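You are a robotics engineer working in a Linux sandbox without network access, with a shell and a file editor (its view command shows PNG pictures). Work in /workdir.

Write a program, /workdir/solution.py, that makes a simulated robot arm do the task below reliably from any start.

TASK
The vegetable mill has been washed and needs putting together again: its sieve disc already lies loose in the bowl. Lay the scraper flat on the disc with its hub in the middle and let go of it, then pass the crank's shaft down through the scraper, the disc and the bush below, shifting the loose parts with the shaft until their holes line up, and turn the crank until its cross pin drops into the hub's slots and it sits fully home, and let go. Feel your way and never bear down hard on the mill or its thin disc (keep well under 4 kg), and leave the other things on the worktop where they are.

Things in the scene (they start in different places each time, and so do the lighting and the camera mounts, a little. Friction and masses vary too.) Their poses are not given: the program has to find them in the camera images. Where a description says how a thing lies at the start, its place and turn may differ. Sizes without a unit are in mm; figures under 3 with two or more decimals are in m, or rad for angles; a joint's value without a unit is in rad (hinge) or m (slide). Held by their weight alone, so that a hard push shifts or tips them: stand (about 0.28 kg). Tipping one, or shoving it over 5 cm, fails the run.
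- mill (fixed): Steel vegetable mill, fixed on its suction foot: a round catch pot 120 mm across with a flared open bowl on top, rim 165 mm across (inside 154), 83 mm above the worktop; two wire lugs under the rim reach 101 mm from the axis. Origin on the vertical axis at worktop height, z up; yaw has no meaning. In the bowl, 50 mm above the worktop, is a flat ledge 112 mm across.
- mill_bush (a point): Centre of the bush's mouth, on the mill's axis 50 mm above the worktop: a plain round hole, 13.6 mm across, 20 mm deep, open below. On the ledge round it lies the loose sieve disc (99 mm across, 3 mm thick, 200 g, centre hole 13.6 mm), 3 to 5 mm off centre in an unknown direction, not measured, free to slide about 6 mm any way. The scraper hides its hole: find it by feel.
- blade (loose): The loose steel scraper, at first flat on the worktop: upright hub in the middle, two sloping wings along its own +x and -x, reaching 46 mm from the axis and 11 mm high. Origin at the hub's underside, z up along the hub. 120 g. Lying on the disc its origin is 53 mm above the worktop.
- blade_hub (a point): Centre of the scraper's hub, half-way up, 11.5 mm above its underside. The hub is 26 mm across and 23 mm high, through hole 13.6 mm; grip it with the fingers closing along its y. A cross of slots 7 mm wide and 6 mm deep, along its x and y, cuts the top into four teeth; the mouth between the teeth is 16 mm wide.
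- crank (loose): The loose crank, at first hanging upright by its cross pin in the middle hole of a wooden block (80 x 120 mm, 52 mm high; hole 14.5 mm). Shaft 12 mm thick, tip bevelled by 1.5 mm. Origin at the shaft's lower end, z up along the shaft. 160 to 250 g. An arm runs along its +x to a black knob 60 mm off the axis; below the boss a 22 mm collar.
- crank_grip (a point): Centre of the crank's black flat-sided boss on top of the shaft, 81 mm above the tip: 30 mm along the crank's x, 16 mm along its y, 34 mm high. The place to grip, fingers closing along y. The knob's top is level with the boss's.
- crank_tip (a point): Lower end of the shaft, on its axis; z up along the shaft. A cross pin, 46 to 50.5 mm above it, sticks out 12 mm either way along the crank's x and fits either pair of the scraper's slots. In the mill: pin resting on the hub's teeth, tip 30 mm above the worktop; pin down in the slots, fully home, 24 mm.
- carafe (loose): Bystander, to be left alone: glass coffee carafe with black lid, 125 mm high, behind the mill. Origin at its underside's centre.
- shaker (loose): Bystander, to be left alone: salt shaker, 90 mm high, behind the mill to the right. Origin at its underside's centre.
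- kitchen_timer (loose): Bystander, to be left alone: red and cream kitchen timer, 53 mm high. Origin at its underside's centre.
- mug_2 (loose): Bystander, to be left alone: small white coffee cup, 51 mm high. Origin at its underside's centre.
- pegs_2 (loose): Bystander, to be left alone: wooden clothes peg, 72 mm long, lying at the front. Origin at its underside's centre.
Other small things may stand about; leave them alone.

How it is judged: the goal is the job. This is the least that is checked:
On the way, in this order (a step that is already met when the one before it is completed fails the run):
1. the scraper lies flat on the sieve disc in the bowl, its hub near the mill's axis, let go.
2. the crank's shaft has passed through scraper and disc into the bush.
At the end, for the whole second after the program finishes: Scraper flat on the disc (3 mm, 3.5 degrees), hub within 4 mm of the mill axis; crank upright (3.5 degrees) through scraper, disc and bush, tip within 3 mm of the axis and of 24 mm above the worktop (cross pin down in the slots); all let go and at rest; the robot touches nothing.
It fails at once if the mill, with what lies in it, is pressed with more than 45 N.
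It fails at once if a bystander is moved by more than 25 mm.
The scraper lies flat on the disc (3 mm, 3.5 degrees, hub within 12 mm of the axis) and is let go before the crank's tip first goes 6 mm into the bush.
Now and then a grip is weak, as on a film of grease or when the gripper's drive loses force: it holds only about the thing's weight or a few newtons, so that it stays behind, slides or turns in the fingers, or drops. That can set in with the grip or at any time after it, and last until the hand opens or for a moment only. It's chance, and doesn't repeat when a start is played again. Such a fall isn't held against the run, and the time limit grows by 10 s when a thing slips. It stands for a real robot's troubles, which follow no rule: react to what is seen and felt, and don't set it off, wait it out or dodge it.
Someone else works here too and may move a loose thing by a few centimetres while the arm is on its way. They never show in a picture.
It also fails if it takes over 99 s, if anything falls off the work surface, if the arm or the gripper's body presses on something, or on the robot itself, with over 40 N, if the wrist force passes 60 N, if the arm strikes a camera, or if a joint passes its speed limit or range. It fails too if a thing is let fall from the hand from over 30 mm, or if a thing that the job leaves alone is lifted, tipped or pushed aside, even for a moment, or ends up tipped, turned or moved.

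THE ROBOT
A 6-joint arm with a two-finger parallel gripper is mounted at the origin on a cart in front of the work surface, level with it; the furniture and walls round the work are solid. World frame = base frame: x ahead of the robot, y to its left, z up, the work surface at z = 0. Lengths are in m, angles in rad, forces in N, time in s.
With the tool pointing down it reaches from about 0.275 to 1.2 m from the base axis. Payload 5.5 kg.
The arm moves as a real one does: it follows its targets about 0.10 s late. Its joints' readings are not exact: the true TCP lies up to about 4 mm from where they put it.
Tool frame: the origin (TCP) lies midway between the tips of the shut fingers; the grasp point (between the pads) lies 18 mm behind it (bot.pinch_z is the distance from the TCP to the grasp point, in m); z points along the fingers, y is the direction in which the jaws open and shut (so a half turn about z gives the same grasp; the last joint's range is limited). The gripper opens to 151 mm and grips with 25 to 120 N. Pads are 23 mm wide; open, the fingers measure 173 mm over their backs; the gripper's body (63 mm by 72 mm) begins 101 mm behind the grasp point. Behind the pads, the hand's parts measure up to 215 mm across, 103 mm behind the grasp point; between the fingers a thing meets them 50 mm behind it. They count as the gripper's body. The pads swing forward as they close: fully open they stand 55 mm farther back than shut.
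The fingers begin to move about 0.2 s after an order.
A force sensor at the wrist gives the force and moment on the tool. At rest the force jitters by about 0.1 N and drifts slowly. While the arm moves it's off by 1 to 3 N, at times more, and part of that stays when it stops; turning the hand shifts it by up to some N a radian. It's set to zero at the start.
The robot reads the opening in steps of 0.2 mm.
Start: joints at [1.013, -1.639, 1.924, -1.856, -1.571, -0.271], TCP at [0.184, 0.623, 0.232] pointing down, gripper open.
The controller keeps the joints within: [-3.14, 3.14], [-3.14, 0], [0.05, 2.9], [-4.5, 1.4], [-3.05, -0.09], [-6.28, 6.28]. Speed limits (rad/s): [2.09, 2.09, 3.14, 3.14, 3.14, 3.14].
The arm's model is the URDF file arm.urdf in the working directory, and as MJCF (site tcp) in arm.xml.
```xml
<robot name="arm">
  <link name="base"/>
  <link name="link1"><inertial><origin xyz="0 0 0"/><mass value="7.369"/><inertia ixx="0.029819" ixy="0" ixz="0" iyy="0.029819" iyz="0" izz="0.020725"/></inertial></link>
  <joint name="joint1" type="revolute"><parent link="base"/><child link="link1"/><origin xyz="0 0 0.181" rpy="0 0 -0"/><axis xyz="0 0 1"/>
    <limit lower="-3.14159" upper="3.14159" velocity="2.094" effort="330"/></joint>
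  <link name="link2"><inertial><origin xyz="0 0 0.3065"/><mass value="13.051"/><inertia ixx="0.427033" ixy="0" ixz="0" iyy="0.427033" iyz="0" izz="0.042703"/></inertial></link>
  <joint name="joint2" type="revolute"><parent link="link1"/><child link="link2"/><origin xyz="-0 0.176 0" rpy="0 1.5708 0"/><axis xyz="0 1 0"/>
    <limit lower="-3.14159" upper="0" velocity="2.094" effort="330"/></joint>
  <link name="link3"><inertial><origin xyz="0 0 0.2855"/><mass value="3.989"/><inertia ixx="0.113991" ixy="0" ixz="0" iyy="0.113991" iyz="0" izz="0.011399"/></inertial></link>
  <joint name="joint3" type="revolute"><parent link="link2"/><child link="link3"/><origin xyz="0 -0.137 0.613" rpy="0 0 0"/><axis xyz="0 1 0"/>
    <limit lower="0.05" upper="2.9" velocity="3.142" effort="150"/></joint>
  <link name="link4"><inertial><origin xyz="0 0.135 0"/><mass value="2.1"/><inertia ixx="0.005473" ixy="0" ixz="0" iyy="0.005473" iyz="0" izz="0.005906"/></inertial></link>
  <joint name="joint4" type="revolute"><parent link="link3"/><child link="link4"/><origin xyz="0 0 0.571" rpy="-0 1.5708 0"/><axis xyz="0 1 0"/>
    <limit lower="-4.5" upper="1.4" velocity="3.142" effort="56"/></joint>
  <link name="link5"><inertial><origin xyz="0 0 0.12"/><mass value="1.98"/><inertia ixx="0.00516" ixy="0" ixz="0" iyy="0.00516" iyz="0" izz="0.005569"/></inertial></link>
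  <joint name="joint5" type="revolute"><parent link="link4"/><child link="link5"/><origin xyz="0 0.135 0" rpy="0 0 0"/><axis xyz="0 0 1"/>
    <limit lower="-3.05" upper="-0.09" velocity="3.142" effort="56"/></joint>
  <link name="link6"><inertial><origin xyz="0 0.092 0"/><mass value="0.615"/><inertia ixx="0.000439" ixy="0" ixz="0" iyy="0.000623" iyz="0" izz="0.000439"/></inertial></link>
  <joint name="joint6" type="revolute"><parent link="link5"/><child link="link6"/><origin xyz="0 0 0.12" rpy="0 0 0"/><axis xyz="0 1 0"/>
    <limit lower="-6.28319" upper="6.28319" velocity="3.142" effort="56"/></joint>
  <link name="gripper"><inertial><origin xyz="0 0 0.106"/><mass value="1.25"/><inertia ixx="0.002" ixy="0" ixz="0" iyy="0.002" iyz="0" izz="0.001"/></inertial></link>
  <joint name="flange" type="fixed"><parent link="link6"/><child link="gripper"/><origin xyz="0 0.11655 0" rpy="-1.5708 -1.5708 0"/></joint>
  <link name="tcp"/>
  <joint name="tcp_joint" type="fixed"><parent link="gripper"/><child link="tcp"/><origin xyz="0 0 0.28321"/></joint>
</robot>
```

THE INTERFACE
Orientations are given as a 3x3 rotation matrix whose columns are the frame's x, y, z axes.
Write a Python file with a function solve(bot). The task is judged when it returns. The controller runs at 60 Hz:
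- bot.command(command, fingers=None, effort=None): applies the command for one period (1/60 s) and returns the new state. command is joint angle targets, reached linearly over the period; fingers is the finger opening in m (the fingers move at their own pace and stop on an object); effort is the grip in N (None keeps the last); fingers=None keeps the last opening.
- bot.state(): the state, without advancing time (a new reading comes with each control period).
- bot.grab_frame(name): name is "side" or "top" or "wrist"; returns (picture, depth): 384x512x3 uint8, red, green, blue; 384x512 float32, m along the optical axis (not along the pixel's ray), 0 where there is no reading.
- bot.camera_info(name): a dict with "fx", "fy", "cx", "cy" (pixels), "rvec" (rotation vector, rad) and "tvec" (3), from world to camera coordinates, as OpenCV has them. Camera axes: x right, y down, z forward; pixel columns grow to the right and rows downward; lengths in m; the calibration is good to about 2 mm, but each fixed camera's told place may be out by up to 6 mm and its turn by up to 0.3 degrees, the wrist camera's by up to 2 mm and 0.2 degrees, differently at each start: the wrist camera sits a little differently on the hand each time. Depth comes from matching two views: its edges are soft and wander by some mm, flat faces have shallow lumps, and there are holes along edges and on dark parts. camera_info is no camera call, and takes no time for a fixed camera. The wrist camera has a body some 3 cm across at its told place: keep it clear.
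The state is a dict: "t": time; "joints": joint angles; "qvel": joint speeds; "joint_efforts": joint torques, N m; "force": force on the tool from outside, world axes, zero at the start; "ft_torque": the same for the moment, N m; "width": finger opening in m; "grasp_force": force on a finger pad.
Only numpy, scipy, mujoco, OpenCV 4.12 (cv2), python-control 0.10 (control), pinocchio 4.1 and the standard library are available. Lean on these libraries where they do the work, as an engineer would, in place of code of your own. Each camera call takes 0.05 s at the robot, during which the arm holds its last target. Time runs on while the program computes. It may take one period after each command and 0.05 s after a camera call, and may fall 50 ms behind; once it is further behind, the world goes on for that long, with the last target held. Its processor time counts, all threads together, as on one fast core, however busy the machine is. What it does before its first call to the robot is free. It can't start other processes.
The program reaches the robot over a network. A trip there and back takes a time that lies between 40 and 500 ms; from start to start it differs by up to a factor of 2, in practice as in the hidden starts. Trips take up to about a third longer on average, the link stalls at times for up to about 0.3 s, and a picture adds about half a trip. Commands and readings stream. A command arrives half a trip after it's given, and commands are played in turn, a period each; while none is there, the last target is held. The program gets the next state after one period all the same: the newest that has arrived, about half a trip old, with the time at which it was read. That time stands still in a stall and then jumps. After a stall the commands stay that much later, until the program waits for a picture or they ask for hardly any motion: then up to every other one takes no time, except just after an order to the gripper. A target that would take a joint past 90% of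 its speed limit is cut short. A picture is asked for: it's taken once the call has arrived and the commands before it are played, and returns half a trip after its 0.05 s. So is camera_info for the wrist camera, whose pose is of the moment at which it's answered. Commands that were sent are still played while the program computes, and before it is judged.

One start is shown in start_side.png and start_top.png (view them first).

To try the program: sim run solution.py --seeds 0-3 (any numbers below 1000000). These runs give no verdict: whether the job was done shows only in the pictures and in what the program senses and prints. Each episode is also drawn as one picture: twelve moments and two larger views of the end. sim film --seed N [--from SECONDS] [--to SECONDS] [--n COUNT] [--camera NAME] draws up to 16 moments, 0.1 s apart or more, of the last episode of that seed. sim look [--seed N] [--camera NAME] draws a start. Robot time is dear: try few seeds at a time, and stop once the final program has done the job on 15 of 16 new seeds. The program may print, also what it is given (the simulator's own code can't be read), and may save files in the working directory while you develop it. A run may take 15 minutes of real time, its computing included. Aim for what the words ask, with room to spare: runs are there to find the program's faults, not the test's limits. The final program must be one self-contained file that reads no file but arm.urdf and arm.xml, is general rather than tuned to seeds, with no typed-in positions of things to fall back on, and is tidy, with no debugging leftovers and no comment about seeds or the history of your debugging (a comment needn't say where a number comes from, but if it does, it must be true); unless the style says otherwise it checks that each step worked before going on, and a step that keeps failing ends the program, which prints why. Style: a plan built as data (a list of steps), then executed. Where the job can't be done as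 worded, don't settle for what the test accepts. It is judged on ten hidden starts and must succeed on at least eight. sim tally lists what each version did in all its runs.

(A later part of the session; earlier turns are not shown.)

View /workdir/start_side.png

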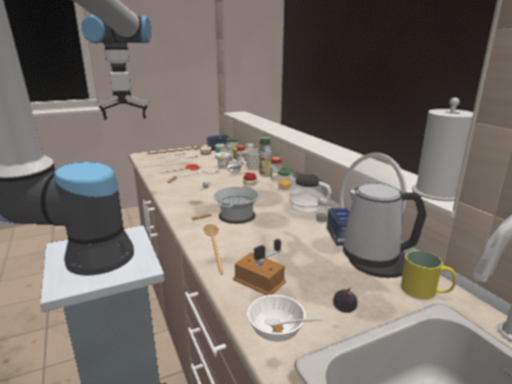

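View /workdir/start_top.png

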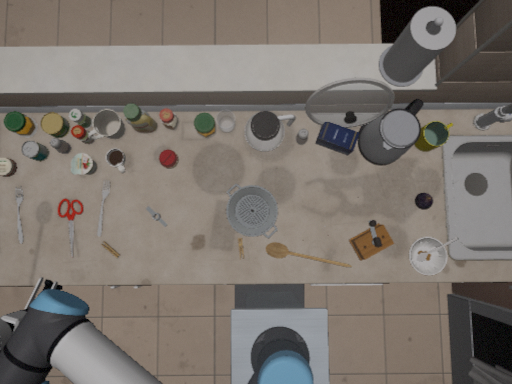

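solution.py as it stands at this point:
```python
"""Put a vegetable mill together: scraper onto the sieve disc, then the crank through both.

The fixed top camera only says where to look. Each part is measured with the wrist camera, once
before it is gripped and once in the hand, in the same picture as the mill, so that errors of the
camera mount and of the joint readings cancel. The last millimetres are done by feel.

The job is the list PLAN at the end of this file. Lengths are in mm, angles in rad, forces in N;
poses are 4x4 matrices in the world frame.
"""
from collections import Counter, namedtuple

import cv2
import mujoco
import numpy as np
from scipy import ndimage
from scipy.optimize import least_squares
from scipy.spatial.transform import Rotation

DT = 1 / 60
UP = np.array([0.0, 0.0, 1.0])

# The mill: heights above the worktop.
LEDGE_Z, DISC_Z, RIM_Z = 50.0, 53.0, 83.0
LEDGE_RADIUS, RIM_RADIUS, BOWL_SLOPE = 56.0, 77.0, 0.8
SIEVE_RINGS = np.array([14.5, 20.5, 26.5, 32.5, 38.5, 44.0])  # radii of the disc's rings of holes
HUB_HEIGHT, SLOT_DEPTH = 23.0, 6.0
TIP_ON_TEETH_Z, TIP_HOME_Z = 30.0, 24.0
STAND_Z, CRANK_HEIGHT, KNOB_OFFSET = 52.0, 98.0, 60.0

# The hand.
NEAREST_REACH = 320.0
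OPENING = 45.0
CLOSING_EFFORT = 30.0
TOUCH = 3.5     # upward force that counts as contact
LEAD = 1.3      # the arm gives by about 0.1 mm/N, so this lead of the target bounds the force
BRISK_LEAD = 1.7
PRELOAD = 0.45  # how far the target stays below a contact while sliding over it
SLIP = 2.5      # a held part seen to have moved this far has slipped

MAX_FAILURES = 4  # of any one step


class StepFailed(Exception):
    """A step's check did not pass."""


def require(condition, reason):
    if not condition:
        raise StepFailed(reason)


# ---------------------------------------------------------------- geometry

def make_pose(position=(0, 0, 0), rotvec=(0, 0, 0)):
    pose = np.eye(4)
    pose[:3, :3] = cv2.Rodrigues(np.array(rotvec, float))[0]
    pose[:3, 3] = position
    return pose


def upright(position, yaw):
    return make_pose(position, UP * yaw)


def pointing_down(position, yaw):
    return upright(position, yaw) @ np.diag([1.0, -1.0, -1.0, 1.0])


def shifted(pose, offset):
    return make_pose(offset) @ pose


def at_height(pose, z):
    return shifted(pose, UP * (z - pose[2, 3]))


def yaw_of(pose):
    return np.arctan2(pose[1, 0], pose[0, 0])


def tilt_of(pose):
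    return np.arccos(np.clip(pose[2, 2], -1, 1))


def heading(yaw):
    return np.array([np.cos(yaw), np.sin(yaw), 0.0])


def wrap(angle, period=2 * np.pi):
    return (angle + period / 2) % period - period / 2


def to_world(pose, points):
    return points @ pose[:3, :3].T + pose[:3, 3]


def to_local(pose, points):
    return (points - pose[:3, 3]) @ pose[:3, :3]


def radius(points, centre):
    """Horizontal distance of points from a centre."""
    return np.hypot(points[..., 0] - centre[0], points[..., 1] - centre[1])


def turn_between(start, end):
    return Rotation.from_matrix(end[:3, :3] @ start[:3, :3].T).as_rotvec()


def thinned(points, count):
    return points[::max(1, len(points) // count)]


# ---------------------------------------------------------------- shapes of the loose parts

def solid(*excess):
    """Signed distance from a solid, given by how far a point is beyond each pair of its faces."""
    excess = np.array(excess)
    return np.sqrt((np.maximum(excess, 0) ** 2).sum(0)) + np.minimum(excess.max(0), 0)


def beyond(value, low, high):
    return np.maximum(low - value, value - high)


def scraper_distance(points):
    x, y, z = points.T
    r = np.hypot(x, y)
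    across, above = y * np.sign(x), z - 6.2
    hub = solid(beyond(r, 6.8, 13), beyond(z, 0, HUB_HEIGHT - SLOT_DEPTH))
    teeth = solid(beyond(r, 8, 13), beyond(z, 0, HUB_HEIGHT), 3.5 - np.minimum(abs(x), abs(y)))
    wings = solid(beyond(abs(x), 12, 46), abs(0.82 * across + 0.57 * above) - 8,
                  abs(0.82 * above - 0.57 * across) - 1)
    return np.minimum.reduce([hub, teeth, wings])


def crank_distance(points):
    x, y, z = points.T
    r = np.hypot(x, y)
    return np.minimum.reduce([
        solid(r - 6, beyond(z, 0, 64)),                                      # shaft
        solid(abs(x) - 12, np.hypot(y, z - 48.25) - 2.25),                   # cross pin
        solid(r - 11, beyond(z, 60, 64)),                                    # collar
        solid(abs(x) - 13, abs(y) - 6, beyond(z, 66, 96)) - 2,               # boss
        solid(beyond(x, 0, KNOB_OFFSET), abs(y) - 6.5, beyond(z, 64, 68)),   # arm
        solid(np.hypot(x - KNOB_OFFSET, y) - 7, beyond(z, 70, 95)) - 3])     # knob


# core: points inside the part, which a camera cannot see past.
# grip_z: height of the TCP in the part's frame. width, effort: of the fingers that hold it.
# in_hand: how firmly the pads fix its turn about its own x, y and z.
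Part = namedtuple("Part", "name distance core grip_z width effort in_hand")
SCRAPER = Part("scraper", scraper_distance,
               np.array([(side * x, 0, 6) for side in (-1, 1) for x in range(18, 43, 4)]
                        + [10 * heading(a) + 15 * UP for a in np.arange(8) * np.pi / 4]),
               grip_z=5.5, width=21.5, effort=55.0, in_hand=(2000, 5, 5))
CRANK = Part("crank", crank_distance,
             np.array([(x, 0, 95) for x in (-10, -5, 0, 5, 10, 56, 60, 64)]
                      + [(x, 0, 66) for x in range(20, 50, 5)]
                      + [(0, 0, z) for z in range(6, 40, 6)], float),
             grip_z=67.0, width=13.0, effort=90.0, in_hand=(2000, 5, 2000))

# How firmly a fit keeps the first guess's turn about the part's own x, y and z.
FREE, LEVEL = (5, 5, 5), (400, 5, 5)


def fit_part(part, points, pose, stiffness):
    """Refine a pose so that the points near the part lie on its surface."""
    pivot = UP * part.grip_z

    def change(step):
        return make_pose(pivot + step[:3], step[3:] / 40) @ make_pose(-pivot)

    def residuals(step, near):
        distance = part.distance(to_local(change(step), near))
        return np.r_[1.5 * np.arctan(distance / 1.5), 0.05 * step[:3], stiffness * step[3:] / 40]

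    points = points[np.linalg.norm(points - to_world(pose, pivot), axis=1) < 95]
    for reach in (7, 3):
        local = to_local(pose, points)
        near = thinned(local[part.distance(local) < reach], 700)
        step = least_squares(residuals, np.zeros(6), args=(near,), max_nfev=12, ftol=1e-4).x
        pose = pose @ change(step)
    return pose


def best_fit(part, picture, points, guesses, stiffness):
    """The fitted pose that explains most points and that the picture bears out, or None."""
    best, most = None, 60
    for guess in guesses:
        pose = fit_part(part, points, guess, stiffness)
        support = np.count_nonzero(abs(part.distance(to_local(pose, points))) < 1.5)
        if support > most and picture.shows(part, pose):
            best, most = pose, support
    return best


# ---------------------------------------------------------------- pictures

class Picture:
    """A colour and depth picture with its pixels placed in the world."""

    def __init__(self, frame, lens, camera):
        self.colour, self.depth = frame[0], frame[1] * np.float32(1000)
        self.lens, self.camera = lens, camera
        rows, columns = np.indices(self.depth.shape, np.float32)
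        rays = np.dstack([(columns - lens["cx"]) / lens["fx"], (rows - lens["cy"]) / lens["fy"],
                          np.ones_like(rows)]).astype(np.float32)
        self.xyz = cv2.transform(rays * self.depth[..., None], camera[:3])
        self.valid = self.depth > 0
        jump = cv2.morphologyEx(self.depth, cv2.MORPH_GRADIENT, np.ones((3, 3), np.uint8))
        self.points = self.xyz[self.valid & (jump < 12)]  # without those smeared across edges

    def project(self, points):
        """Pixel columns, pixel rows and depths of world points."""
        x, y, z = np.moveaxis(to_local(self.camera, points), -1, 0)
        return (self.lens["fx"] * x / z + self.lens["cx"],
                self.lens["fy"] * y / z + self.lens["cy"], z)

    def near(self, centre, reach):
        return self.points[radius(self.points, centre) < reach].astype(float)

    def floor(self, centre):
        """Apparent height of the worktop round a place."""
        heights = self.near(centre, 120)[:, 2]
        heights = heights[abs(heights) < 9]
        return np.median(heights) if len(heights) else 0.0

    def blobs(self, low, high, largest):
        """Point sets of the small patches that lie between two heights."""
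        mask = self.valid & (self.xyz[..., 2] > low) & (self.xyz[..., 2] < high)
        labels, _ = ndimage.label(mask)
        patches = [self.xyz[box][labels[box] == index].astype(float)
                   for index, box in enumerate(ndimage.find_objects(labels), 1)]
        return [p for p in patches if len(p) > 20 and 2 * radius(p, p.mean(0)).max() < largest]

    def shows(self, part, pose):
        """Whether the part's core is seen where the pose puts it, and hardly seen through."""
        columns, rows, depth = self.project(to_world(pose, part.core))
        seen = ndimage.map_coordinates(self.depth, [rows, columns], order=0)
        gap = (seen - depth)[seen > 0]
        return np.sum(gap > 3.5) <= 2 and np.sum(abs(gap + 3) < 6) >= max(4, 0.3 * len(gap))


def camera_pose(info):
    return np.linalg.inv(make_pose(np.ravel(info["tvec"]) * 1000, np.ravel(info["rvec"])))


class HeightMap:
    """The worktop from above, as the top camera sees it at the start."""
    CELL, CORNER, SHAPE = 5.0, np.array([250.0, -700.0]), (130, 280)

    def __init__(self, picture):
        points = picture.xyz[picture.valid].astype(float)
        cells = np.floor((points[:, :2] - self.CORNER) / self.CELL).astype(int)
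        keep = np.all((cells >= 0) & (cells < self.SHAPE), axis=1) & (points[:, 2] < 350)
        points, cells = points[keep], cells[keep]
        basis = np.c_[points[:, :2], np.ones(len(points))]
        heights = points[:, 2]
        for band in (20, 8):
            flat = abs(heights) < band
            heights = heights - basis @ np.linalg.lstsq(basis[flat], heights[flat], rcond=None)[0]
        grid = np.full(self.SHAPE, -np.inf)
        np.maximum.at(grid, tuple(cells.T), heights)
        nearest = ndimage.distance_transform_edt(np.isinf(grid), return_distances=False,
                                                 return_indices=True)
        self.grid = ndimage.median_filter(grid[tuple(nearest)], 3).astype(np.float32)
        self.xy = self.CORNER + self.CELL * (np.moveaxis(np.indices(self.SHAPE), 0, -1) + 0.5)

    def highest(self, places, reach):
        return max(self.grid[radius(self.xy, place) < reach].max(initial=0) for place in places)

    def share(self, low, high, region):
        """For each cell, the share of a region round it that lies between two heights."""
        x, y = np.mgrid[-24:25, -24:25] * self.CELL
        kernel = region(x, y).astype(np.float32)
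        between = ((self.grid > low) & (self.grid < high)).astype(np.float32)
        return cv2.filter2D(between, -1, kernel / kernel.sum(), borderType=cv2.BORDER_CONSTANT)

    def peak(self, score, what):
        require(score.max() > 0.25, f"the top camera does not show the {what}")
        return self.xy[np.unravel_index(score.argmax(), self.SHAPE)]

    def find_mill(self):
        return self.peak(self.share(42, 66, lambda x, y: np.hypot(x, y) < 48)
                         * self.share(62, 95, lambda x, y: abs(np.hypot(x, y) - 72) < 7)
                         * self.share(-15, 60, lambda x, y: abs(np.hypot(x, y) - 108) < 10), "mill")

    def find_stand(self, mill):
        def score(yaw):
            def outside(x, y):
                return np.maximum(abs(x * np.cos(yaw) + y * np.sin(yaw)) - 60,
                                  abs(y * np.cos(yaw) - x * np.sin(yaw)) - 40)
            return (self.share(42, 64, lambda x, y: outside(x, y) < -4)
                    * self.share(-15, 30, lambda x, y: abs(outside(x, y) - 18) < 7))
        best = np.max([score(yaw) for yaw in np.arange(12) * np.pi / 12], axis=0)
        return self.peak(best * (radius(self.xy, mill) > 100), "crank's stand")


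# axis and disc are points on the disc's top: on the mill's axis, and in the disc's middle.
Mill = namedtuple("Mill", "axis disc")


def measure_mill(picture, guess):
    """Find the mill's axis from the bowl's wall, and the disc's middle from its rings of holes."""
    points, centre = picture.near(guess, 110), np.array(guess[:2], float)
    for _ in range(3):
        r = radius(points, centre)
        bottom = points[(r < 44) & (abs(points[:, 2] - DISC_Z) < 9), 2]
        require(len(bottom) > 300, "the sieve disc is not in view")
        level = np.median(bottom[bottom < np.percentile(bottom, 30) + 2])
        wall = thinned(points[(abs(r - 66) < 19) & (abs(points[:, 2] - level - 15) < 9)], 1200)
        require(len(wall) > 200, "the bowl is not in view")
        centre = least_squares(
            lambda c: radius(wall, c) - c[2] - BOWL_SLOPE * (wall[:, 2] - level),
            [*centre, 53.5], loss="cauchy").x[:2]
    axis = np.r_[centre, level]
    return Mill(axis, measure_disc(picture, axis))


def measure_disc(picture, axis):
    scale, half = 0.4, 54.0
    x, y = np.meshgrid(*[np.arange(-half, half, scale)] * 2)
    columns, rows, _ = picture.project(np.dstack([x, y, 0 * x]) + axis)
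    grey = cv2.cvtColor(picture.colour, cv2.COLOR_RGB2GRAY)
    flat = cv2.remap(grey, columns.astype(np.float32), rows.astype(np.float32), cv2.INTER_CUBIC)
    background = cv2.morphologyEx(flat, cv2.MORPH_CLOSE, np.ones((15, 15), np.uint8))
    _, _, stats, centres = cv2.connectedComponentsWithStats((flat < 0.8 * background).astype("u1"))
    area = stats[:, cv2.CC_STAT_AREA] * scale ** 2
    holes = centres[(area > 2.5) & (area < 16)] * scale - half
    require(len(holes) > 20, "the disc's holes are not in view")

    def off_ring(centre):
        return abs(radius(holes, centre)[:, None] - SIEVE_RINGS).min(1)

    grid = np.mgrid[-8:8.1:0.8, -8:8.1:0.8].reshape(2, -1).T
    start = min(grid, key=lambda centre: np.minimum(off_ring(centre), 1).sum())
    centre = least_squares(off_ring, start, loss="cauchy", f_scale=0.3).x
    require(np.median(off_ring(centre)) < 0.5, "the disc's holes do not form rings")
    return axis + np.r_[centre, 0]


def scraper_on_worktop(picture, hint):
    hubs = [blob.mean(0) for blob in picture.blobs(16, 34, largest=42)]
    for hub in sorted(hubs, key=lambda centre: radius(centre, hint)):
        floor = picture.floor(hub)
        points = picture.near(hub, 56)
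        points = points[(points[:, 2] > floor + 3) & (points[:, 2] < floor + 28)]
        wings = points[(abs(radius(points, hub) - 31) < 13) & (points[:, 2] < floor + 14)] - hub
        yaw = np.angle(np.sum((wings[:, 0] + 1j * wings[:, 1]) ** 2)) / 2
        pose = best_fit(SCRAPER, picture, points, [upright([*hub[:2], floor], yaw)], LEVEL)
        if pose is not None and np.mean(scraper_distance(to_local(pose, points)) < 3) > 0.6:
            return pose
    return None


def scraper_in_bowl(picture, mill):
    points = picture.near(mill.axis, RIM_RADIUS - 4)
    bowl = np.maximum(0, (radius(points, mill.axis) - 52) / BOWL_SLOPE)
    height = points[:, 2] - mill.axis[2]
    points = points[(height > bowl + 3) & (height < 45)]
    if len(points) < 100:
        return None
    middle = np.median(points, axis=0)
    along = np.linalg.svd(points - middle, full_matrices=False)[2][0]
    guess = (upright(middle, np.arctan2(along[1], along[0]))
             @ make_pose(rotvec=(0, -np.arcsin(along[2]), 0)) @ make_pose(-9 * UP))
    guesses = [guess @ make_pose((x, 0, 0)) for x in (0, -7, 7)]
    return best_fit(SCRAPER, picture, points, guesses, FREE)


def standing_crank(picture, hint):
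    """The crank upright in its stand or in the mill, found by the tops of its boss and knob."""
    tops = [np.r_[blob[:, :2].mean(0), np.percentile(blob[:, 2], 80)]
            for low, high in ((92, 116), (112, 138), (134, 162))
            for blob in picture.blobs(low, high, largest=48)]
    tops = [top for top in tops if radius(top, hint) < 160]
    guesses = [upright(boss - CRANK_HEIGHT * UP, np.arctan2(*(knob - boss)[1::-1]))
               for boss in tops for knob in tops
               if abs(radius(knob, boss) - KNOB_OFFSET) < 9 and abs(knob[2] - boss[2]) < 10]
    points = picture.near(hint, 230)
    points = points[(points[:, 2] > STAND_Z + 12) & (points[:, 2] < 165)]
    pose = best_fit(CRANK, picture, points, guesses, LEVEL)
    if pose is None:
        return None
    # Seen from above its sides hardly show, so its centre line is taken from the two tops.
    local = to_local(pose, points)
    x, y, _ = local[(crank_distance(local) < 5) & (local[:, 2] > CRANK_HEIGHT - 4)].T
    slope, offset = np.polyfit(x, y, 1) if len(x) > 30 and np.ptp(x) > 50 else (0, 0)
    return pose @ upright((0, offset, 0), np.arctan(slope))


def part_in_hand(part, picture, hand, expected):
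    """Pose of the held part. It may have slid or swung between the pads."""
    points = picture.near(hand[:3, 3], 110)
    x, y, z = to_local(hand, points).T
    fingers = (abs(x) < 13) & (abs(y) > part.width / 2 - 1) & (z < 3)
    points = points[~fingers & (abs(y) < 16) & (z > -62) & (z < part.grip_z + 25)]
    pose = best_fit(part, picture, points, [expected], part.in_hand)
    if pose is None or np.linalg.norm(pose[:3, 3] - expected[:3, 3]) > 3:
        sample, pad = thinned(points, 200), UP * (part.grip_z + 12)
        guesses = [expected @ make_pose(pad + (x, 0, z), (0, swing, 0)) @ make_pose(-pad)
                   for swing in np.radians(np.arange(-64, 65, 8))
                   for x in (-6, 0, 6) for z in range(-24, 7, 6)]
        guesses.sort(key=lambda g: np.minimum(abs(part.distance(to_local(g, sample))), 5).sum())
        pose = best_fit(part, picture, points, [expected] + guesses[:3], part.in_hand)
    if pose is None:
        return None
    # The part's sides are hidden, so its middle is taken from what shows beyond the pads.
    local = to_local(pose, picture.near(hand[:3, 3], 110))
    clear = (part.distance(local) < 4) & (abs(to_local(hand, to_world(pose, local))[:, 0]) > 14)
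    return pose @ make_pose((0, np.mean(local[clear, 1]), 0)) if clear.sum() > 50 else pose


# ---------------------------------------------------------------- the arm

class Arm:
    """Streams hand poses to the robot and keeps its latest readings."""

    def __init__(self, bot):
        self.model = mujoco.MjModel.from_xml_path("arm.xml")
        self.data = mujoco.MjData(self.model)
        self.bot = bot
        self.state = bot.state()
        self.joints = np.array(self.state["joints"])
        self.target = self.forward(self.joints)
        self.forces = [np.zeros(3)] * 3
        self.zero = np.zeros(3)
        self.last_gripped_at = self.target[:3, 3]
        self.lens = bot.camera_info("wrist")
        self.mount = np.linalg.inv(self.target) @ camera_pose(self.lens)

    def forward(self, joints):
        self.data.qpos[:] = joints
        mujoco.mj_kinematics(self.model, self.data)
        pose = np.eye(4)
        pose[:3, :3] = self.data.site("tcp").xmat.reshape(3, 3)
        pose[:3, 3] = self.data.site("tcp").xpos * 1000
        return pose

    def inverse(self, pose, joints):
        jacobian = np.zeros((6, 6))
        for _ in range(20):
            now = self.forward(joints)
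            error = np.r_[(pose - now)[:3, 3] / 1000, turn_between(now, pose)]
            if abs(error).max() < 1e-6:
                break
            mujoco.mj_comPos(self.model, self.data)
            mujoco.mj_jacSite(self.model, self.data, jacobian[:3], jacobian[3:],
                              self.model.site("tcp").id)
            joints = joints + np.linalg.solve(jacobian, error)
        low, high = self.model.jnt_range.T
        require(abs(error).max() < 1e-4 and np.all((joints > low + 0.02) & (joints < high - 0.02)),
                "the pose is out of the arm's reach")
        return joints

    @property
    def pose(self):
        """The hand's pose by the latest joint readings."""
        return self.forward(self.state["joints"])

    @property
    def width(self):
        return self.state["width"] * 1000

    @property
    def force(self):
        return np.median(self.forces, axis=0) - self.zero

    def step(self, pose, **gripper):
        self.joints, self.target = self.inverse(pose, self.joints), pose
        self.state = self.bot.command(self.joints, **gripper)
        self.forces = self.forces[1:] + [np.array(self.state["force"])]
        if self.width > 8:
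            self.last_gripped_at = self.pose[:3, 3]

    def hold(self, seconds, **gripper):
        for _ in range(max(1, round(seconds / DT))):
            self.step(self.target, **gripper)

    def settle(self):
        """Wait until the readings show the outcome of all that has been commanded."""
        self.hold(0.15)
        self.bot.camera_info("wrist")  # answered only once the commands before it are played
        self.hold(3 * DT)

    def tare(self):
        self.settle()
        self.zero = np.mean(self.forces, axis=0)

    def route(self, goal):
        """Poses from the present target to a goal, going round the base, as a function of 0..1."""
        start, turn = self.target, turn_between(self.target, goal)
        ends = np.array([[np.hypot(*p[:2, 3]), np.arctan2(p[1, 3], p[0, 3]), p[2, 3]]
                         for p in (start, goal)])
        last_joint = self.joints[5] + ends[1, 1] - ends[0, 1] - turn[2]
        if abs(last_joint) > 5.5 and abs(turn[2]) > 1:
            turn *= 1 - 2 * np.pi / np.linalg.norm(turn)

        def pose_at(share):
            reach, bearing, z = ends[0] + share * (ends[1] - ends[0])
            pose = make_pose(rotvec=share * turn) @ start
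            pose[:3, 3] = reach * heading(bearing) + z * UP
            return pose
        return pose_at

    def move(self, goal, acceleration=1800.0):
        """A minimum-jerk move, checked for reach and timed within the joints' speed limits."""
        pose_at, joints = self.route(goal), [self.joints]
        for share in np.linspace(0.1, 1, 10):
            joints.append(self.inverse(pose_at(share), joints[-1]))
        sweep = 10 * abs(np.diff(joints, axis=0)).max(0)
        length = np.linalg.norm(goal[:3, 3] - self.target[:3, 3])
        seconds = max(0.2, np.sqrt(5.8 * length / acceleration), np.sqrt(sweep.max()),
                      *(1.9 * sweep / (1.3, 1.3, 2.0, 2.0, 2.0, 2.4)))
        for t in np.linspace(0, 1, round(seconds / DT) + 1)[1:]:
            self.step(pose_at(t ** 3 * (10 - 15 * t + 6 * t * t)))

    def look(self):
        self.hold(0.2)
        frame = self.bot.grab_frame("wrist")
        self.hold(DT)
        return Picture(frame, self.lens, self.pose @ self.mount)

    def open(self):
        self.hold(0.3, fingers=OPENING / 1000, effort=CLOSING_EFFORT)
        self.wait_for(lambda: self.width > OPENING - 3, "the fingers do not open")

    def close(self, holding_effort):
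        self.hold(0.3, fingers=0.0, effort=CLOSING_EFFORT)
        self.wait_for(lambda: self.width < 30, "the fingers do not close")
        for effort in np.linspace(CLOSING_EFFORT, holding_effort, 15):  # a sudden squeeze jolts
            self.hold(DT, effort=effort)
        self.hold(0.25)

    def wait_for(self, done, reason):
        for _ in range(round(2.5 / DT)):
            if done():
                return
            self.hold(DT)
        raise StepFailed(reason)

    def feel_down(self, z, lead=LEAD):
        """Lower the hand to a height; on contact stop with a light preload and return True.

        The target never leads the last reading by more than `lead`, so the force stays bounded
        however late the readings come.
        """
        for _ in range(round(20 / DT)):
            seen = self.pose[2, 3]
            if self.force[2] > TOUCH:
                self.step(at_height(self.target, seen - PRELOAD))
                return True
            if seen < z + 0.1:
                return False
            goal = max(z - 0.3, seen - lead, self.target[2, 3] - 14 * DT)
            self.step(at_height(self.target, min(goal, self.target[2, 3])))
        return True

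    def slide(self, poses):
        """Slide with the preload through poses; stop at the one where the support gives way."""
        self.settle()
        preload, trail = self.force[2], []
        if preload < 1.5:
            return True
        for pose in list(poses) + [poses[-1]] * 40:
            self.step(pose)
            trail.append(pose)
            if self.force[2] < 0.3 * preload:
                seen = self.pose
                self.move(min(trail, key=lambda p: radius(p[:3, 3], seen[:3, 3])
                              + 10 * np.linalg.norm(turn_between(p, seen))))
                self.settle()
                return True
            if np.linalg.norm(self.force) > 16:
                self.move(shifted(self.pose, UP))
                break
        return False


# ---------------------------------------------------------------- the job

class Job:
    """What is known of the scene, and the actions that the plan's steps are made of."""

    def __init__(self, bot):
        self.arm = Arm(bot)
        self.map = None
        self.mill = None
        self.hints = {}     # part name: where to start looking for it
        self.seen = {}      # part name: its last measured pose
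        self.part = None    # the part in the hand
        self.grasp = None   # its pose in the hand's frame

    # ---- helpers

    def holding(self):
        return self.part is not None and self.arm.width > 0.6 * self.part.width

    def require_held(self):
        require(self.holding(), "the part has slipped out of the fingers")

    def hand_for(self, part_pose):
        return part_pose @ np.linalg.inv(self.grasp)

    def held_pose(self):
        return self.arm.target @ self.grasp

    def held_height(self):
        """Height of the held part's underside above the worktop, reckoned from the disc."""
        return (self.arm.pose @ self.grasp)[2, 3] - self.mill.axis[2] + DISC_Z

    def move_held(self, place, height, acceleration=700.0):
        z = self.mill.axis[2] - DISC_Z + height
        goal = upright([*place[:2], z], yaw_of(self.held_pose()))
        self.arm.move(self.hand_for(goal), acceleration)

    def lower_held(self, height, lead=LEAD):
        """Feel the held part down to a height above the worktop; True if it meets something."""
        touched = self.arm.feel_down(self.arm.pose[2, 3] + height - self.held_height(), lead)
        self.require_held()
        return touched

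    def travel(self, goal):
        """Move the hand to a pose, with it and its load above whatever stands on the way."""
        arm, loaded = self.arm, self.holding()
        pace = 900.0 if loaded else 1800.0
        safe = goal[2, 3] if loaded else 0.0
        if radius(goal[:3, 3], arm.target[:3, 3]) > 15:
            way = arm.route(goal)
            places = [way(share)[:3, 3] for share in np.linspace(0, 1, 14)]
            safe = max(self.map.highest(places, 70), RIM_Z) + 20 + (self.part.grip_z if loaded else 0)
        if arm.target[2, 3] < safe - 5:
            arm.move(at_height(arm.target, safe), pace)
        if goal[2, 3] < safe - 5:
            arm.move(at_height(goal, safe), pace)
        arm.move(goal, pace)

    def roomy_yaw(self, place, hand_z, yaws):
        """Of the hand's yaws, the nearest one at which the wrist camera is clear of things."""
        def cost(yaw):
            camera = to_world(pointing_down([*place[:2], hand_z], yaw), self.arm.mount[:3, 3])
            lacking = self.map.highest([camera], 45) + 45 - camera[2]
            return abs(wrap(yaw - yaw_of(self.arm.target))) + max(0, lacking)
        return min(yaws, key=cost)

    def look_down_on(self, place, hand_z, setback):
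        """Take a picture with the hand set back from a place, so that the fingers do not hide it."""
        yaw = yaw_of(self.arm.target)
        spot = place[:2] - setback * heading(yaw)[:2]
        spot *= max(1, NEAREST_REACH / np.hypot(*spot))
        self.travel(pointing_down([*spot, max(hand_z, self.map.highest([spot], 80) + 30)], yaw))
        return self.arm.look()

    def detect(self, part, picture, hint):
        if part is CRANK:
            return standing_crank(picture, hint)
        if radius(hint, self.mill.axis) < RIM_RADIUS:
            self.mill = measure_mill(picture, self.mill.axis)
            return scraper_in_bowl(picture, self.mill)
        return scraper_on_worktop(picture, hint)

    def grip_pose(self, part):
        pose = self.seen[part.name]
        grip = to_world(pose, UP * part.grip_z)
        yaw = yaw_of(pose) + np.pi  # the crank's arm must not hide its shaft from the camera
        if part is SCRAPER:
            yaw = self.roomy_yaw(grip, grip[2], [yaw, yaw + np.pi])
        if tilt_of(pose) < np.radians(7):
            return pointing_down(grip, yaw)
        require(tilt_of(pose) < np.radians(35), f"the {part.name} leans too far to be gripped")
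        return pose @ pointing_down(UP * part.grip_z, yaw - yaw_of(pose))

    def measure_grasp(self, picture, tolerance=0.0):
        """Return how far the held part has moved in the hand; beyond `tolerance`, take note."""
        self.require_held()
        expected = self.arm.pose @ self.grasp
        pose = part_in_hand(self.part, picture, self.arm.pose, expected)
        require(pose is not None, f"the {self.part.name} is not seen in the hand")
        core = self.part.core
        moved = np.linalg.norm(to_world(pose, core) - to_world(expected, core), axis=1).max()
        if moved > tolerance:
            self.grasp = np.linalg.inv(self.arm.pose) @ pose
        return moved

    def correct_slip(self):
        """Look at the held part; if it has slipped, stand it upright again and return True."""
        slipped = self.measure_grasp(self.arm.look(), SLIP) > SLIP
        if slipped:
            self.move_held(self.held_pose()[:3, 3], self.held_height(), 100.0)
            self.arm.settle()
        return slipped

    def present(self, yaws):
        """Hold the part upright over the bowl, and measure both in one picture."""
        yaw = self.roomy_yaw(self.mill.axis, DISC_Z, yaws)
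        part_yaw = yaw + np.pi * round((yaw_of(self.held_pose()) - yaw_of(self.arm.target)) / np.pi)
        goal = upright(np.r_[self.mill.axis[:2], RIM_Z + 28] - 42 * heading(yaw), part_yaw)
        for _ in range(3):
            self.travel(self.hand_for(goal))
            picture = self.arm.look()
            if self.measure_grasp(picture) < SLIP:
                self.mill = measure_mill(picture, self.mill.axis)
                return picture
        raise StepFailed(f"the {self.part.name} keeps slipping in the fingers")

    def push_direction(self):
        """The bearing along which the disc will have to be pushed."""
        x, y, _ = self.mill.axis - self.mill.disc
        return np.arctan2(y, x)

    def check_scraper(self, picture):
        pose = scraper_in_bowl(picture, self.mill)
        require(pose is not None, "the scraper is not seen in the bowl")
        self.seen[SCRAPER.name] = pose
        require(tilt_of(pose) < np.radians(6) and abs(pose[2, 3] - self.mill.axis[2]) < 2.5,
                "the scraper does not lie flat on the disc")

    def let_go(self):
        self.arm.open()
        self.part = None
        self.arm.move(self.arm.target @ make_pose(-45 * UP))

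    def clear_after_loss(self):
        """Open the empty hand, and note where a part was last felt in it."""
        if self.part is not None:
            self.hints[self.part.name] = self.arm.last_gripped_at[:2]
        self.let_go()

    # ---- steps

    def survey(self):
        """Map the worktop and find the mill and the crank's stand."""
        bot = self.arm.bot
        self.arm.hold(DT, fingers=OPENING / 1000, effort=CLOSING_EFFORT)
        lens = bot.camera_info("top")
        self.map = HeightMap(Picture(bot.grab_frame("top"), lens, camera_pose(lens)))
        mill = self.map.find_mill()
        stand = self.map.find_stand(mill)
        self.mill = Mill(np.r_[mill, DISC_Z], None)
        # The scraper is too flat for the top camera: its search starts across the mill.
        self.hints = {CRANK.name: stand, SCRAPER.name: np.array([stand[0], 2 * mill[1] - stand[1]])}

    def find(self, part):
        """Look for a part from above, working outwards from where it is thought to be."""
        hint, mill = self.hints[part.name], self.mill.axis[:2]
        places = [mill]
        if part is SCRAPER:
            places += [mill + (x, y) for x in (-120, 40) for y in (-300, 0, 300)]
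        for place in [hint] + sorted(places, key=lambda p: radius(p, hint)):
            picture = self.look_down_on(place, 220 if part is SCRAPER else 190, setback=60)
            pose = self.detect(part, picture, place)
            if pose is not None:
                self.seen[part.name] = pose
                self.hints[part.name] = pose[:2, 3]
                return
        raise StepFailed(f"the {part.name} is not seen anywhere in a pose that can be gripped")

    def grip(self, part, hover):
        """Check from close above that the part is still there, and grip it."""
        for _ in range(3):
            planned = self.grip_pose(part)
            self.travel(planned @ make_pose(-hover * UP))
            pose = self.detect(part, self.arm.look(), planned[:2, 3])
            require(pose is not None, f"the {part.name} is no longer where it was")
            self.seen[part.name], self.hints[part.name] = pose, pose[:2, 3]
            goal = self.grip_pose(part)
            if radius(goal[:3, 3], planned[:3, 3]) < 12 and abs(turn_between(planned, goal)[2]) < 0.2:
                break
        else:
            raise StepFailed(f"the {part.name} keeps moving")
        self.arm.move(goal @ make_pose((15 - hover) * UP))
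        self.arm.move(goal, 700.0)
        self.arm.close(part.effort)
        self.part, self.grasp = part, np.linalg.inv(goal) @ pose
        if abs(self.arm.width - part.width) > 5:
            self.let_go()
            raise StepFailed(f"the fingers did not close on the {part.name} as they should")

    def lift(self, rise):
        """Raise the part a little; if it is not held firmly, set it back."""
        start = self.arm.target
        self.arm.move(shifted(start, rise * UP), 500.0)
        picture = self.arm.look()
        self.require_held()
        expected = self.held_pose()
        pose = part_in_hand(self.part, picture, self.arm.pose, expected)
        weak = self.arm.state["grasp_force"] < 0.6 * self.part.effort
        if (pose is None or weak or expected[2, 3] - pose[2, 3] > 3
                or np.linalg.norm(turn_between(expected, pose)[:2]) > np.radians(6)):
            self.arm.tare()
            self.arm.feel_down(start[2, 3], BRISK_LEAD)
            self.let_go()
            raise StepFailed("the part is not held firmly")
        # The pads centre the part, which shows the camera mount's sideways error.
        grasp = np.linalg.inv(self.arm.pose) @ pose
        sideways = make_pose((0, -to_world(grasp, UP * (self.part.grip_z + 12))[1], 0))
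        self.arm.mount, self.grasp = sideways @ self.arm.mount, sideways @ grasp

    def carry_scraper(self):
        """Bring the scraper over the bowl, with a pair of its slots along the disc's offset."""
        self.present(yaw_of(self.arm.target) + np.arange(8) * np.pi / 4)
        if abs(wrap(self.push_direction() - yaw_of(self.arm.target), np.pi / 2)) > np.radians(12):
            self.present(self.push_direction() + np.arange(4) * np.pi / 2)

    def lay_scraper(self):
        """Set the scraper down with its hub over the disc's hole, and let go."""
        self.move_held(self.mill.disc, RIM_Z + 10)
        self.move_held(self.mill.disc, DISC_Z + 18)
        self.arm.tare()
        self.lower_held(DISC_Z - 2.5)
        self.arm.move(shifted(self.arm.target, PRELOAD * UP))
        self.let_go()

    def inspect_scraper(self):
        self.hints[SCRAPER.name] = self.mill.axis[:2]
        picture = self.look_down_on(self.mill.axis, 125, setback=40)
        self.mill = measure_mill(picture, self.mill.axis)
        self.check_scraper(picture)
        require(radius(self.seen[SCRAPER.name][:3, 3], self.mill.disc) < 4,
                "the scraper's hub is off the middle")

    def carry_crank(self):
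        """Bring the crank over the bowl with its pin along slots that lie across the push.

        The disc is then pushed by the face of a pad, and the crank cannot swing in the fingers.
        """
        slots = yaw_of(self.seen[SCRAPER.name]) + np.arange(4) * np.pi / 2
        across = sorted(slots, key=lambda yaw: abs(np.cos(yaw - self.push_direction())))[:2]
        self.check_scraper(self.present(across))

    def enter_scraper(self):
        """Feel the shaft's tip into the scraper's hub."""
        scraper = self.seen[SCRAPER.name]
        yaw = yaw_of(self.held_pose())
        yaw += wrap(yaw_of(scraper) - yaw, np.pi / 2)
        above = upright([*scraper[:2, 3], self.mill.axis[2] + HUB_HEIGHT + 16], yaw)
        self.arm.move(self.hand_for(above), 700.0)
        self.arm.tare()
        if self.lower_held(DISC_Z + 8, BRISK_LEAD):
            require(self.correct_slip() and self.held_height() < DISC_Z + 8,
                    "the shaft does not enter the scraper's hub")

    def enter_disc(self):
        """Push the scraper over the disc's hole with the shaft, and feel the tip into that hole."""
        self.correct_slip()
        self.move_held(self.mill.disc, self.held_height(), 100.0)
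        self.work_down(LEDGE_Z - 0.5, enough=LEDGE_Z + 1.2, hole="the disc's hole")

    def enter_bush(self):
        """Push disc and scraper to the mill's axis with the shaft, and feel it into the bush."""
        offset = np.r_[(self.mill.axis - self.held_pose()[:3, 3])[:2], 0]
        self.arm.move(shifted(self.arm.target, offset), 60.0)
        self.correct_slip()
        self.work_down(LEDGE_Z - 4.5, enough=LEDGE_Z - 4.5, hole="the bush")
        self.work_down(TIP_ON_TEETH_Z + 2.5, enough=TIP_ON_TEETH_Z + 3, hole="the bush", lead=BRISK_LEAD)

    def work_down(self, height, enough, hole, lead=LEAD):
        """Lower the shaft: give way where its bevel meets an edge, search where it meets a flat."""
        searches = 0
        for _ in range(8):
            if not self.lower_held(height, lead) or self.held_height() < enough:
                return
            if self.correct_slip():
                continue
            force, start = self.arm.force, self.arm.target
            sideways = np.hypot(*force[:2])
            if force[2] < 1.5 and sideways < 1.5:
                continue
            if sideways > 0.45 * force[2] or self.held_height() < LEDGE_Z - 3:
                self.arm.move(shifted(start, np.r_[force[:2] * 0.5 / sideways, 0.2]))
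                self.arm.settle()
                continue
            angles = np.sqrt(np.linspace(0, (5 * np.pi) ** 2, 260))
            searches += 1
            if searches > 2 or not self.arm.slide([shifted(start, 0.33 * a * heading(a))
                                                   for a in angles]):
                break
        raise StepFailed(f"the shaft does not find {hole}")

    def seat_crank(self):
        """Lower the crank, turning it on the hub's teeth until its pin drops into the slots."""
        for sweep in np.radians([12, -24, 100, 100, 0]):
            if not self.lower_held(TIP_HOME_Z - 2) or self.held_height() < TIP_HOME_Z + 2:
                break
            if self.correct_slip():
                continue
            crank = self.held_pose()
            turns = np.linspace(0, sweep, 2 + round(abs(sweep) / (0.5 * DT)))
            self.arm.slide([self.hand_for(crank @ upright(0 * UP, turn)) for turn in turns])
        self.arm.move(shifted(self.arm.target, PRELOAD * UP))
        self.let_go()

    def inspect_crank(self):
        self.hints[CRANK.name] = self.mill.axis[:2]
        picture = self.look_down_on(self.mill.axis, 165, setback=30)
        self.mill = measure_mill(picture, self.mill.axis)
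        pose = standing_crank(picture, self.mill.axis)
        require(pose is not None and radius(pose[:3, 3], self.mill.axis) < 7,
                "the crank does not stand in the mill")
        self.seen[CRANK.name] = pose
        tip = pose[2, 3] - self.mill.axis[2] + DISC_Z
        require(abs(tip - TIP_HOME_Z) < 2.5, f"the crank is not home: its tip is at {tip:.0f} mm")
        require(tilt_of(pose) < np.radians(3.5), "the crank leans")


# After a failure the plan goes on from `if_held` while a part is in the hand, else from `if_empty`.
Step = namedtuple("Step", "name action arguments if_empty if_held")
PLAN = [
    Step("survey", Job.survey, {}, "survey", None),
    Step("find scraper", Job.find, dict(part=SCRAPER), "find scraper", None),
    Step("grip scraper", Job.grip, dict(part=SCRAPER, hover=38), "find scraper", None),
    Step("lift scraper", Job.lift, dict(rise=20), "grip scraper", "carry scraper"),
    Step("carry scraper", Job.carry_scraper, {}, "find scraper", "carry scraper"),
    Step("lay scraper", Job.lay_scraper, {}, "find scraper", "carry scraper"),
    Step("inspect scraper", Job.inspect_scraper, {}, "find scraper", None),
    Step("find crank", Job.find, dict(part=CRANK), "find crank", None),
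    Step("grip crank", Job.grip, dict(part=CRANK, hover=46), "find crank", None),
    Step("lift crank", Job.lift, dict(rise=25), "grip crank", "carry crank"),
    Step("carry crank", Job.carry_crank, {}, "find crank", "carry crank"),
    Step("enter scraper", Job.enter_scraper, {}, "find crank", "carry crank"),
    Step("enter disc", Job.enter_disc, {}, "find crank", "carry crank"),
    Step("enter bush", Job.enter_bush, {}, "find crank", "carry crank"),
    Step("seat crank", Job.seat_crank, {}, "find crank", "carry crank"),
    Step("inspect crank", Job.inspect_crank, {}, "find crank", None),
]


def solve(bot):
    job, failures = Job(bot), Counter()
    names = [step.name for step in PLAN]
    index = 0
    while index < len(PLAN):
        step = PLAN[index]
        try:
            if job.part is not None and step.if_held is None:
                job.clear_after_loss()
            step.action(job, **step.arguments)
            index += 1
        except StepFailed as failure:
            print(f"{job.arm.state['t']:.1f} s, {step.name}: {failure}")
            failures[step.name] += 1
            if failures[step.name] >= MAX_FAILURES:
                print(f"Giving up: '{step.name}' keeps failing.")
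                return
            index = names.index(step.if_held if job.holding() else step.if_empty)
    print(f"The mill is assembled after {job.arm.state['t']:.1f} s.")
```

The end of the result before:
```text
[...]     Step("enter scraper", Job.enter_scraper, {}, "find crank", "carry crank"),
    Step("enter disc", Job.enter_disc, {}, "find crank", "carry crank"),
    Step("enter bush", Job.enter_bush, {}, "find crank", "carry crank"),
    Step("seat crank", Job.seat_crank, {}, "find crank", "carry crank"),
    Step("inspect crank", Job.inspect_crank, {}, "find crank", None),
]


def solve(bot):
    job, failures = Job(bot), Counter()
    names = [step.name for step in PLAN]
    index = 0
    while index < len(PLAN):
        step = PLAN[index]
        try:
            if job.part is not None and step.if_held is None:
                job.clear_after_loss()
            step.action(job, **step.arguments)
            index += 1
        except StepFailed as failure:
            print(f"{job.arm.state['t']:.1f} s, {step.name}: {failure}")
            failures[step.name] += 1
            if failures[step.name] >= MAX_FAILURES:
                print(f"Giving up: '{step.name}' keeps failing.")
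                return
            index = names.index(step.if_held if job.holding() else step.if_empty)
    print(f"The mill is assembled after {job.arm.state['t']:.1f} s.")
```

```bash
cd /workdir; python3 - <<'E'
s=open('solution.py').read()
def rep(a,b,n=1):
    global s
    assert s.count(a)==n,a
    s=s.replace(a,b)
rep('''        require(pose is not None and radius(pose[:3, 3], self.mill.axis) < 7,
                "the crank does not stand in the mill")
''','''        require(pose is not None, "the crank does not stand in the mill")
''')
rep('''        require(tilt_of(pose) < np.radians(3.5), "the crank leans")
''','''        top = to_world(pose, CRANK_HEIGHT * UP)
        require(tilt_of(pose) < np.radians(3) and radius(top, self.mill.axis) < 4.5,
                "the crank leans")
''')
rep('''            safe = max(self.map.highest(places, 70), RIM_Z) + 20 + (self.part.grip_z if loaded else 0)
''','''            hanging = self.part.grip_z if loaded else 0.0
            safe = max(self.map.highest(places, 70), RIM_Z) + 20 + hanging
''')
rep("Take a picture with the hand set back from a place, so that the fingers do not hide it.","Take a picture with the hand set back from a place, so the fingers do not hide it.")
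rep('''            if radius(goal[:3, 3], planned[:3, 3]) < 12 and abs(turn_between(planned, goal)[2]) < 0.2:
''','''            turn = abs(turn_between(planned, goal)[2])
            if radius(goal[:3, 3], planned[:3, 3]) < 12 and turn < 0.2:
''')
rep('''        self.work_down(TIP_ON_TEETH_Z + 2.5, enough=TIP_ON_TEETH_Z + 3, hole="the bush", lead=BRISK_LEAD)
''','''        self.work_down(TIP_ON_TEETH_Z + 2.5, enough=TIP_ON_TEETH_Z + 3, hole="the bush",
                       lead=BRISK_LEAD)
''')
rep('''        """Open the empty hand, and note where a part was last felt in it."""
        if self.part is not None:
            self.hints[self.part.name] = self.arm.last_gripped_at[:2]
''','''        """Open the empty hand, and note where its part was last felt in it."""
        self.hints[self.part.name] = self.arm.last_gripped_at[:2]
''')
rep("BRISK_LEAD = 1.7\n","BRISK_LEAD = 1.7  # the same where no contact is expected\n")
rep("LEDGE_RADIUS, RIM_RADIUS, BOWL_SLOPE = 56.0, 77.0, 0.8","RIM_RADIUS, BOWL_SLOPE = 77.0, 0.8  # the bowl's wall widens by BOWL_SLOPE per mm of height")
rep("# The mill: heights above the worktop.","# The mill and its parts. Names ending in _Z are heights above the worktop.")
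rep('''            self.state = bot.state()''' if False else "    def inspect_scraper(self):\n",'''    def inspect_scraper(self):
        """Check that the scraper lies flat, with its hub in the middle of the disc."""
''')
rep("    def inspect_crank(self):\n",'''    def inspect_crank(self):
        """Check that the crank, let go, stands upright and fully home."""
''')
rep("        self.seen[CRANK.name] = pose\n        tip","        tip")
open('solution.py','w').write(s)
E
awk 'length>100{print FNR": "length}' solution.py; wc -l solution.py; sim run solution.py --seeds 100-107
```

```text
951 solution.py
seed 100: ran (44.58 s, 1.27 s of it while the program computed)
  peaks (forces smoothed over 0.04 s; joint_speed as a share of its limit): {'wrist_N': 16.13, 'joint_speed': 0.74}
  printed:
    The mill is assembled after 42.9 s.
seed 101: ran (43.98 s, 0.9 s of it while the program computed)
  peaks (forces smoothed over 0.04 s; joint_speed as a share of its limit): {'wrist_N': 15.38, 'joint_speed': 0.74}
  printed:
    The mill is assembled after 42.5 s.
seed 102: ran (44.74 s, 1.18 s of it while the program computed)
  peaks (forces smoothed over 0.04 s; joint_speed as a share of its limit): {'wrist_N': 13.76, 'joint_speed': 0.74}; upsets: ['blade was moved 26 mm at 4.0 s']
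  printed:
    The mill is assembled after 43.2 s.
seed 103: stopped at 5.08 s: the force at the wrist passed 60 N (5.08 s, 0.36 s of it while the program computed)
  peaks (forces smoothed over 0.04 s; joint_speed as a share of its limit): {'wrist_N': 106.55, 'joint_speed': 0.63}; upsets: ['blade was moved 18 mm at 3.2 s']
seed 104: ran (40.75 s, 0.79 s of it while the program computed)
  peaks (forces smoothed over 0.04 s; joint_speed as a share of its limit): {'wrist_N': 13.66, 'joint_speed': 0.74}
  printed:
    The mill is assembled after 39.3 s.
seed 105: ran (42.76 s, 0.75 s of it while the program computed)
  peaks (forces smoothed over 0.04 s; joint_speed as a share of its limit): {'wrist_N': 14.04, 'joint_speed': 0.74}; upsets: ['blade was moved 29 mm at 3.9 s']
  printed:
    The mill is assembled after 41.4 s.
seed 106: ran (40.9 s, 0.78 s of it while the program computed)
  peaks (forces smoothed over 0.04 s; joint_speed as a share of its limit): {'wrist_N': 14.23, 'joint_speed': 0.61}
  printed:
    The mill is assembled after 39.4 s.
seed 107: ran (44.76 s, 1.11 s of it while the program computed)
  peaks (forces smoothed over 0.04 s; joint_speed as a share of its limit): {'wrist_N': 13.8, 'joint_speed': 0.74}
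  printed:
    The mill is assembled after 43.3 s.
seed 100 drawn, picture: /workdir/pics/film_30_100.png
seed 101 drawn, picture: /workdir/pics/film_30_101.png
seed 102 drawn, picture: /workdir/pics/film_30_102.png
seed 103 drawn, picture: /workdir/pics/film_30_103.png
seed 104 drawn, picture: /workdir/pics/film_30_104.png
seed 105 drawn, picture: /workdir/pics/film_30_105.png
seed 106 drawn, picture: /workdir/pics/film_30_106.png
seed 107 drawn, picture: /workdir/pics/film_30_107.png
8 run
```

View /workdir/pics/film_30_103.png

```bash
cd /workdir; sim film --seed 103 --from 2.5 --to 5.1 --n 12 --camera wrist
```

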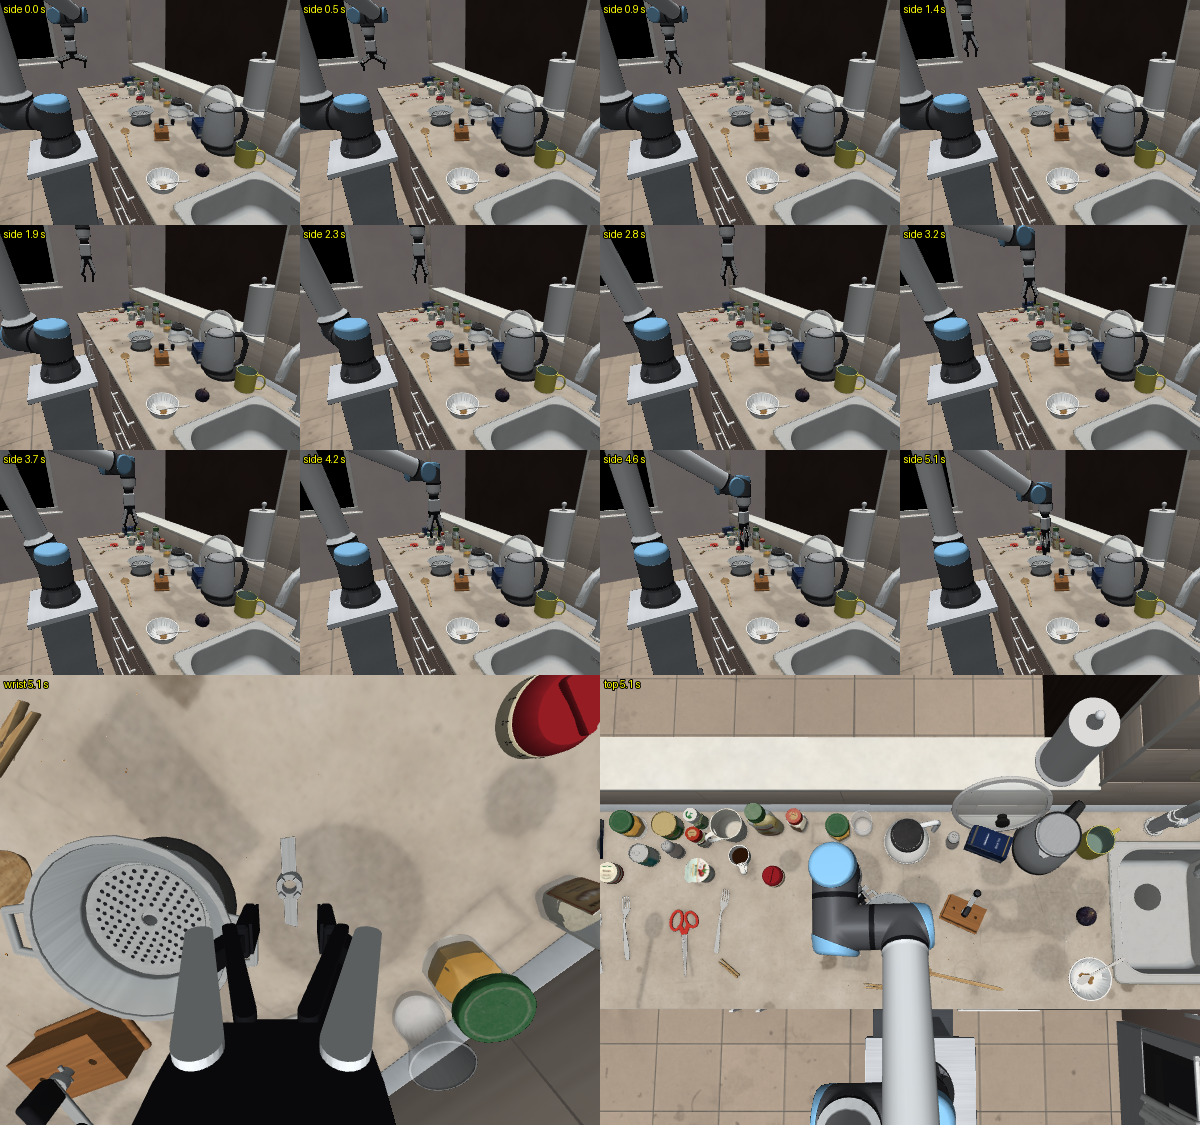

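```text
picture: /workdir/pics/part_0_103.png
```

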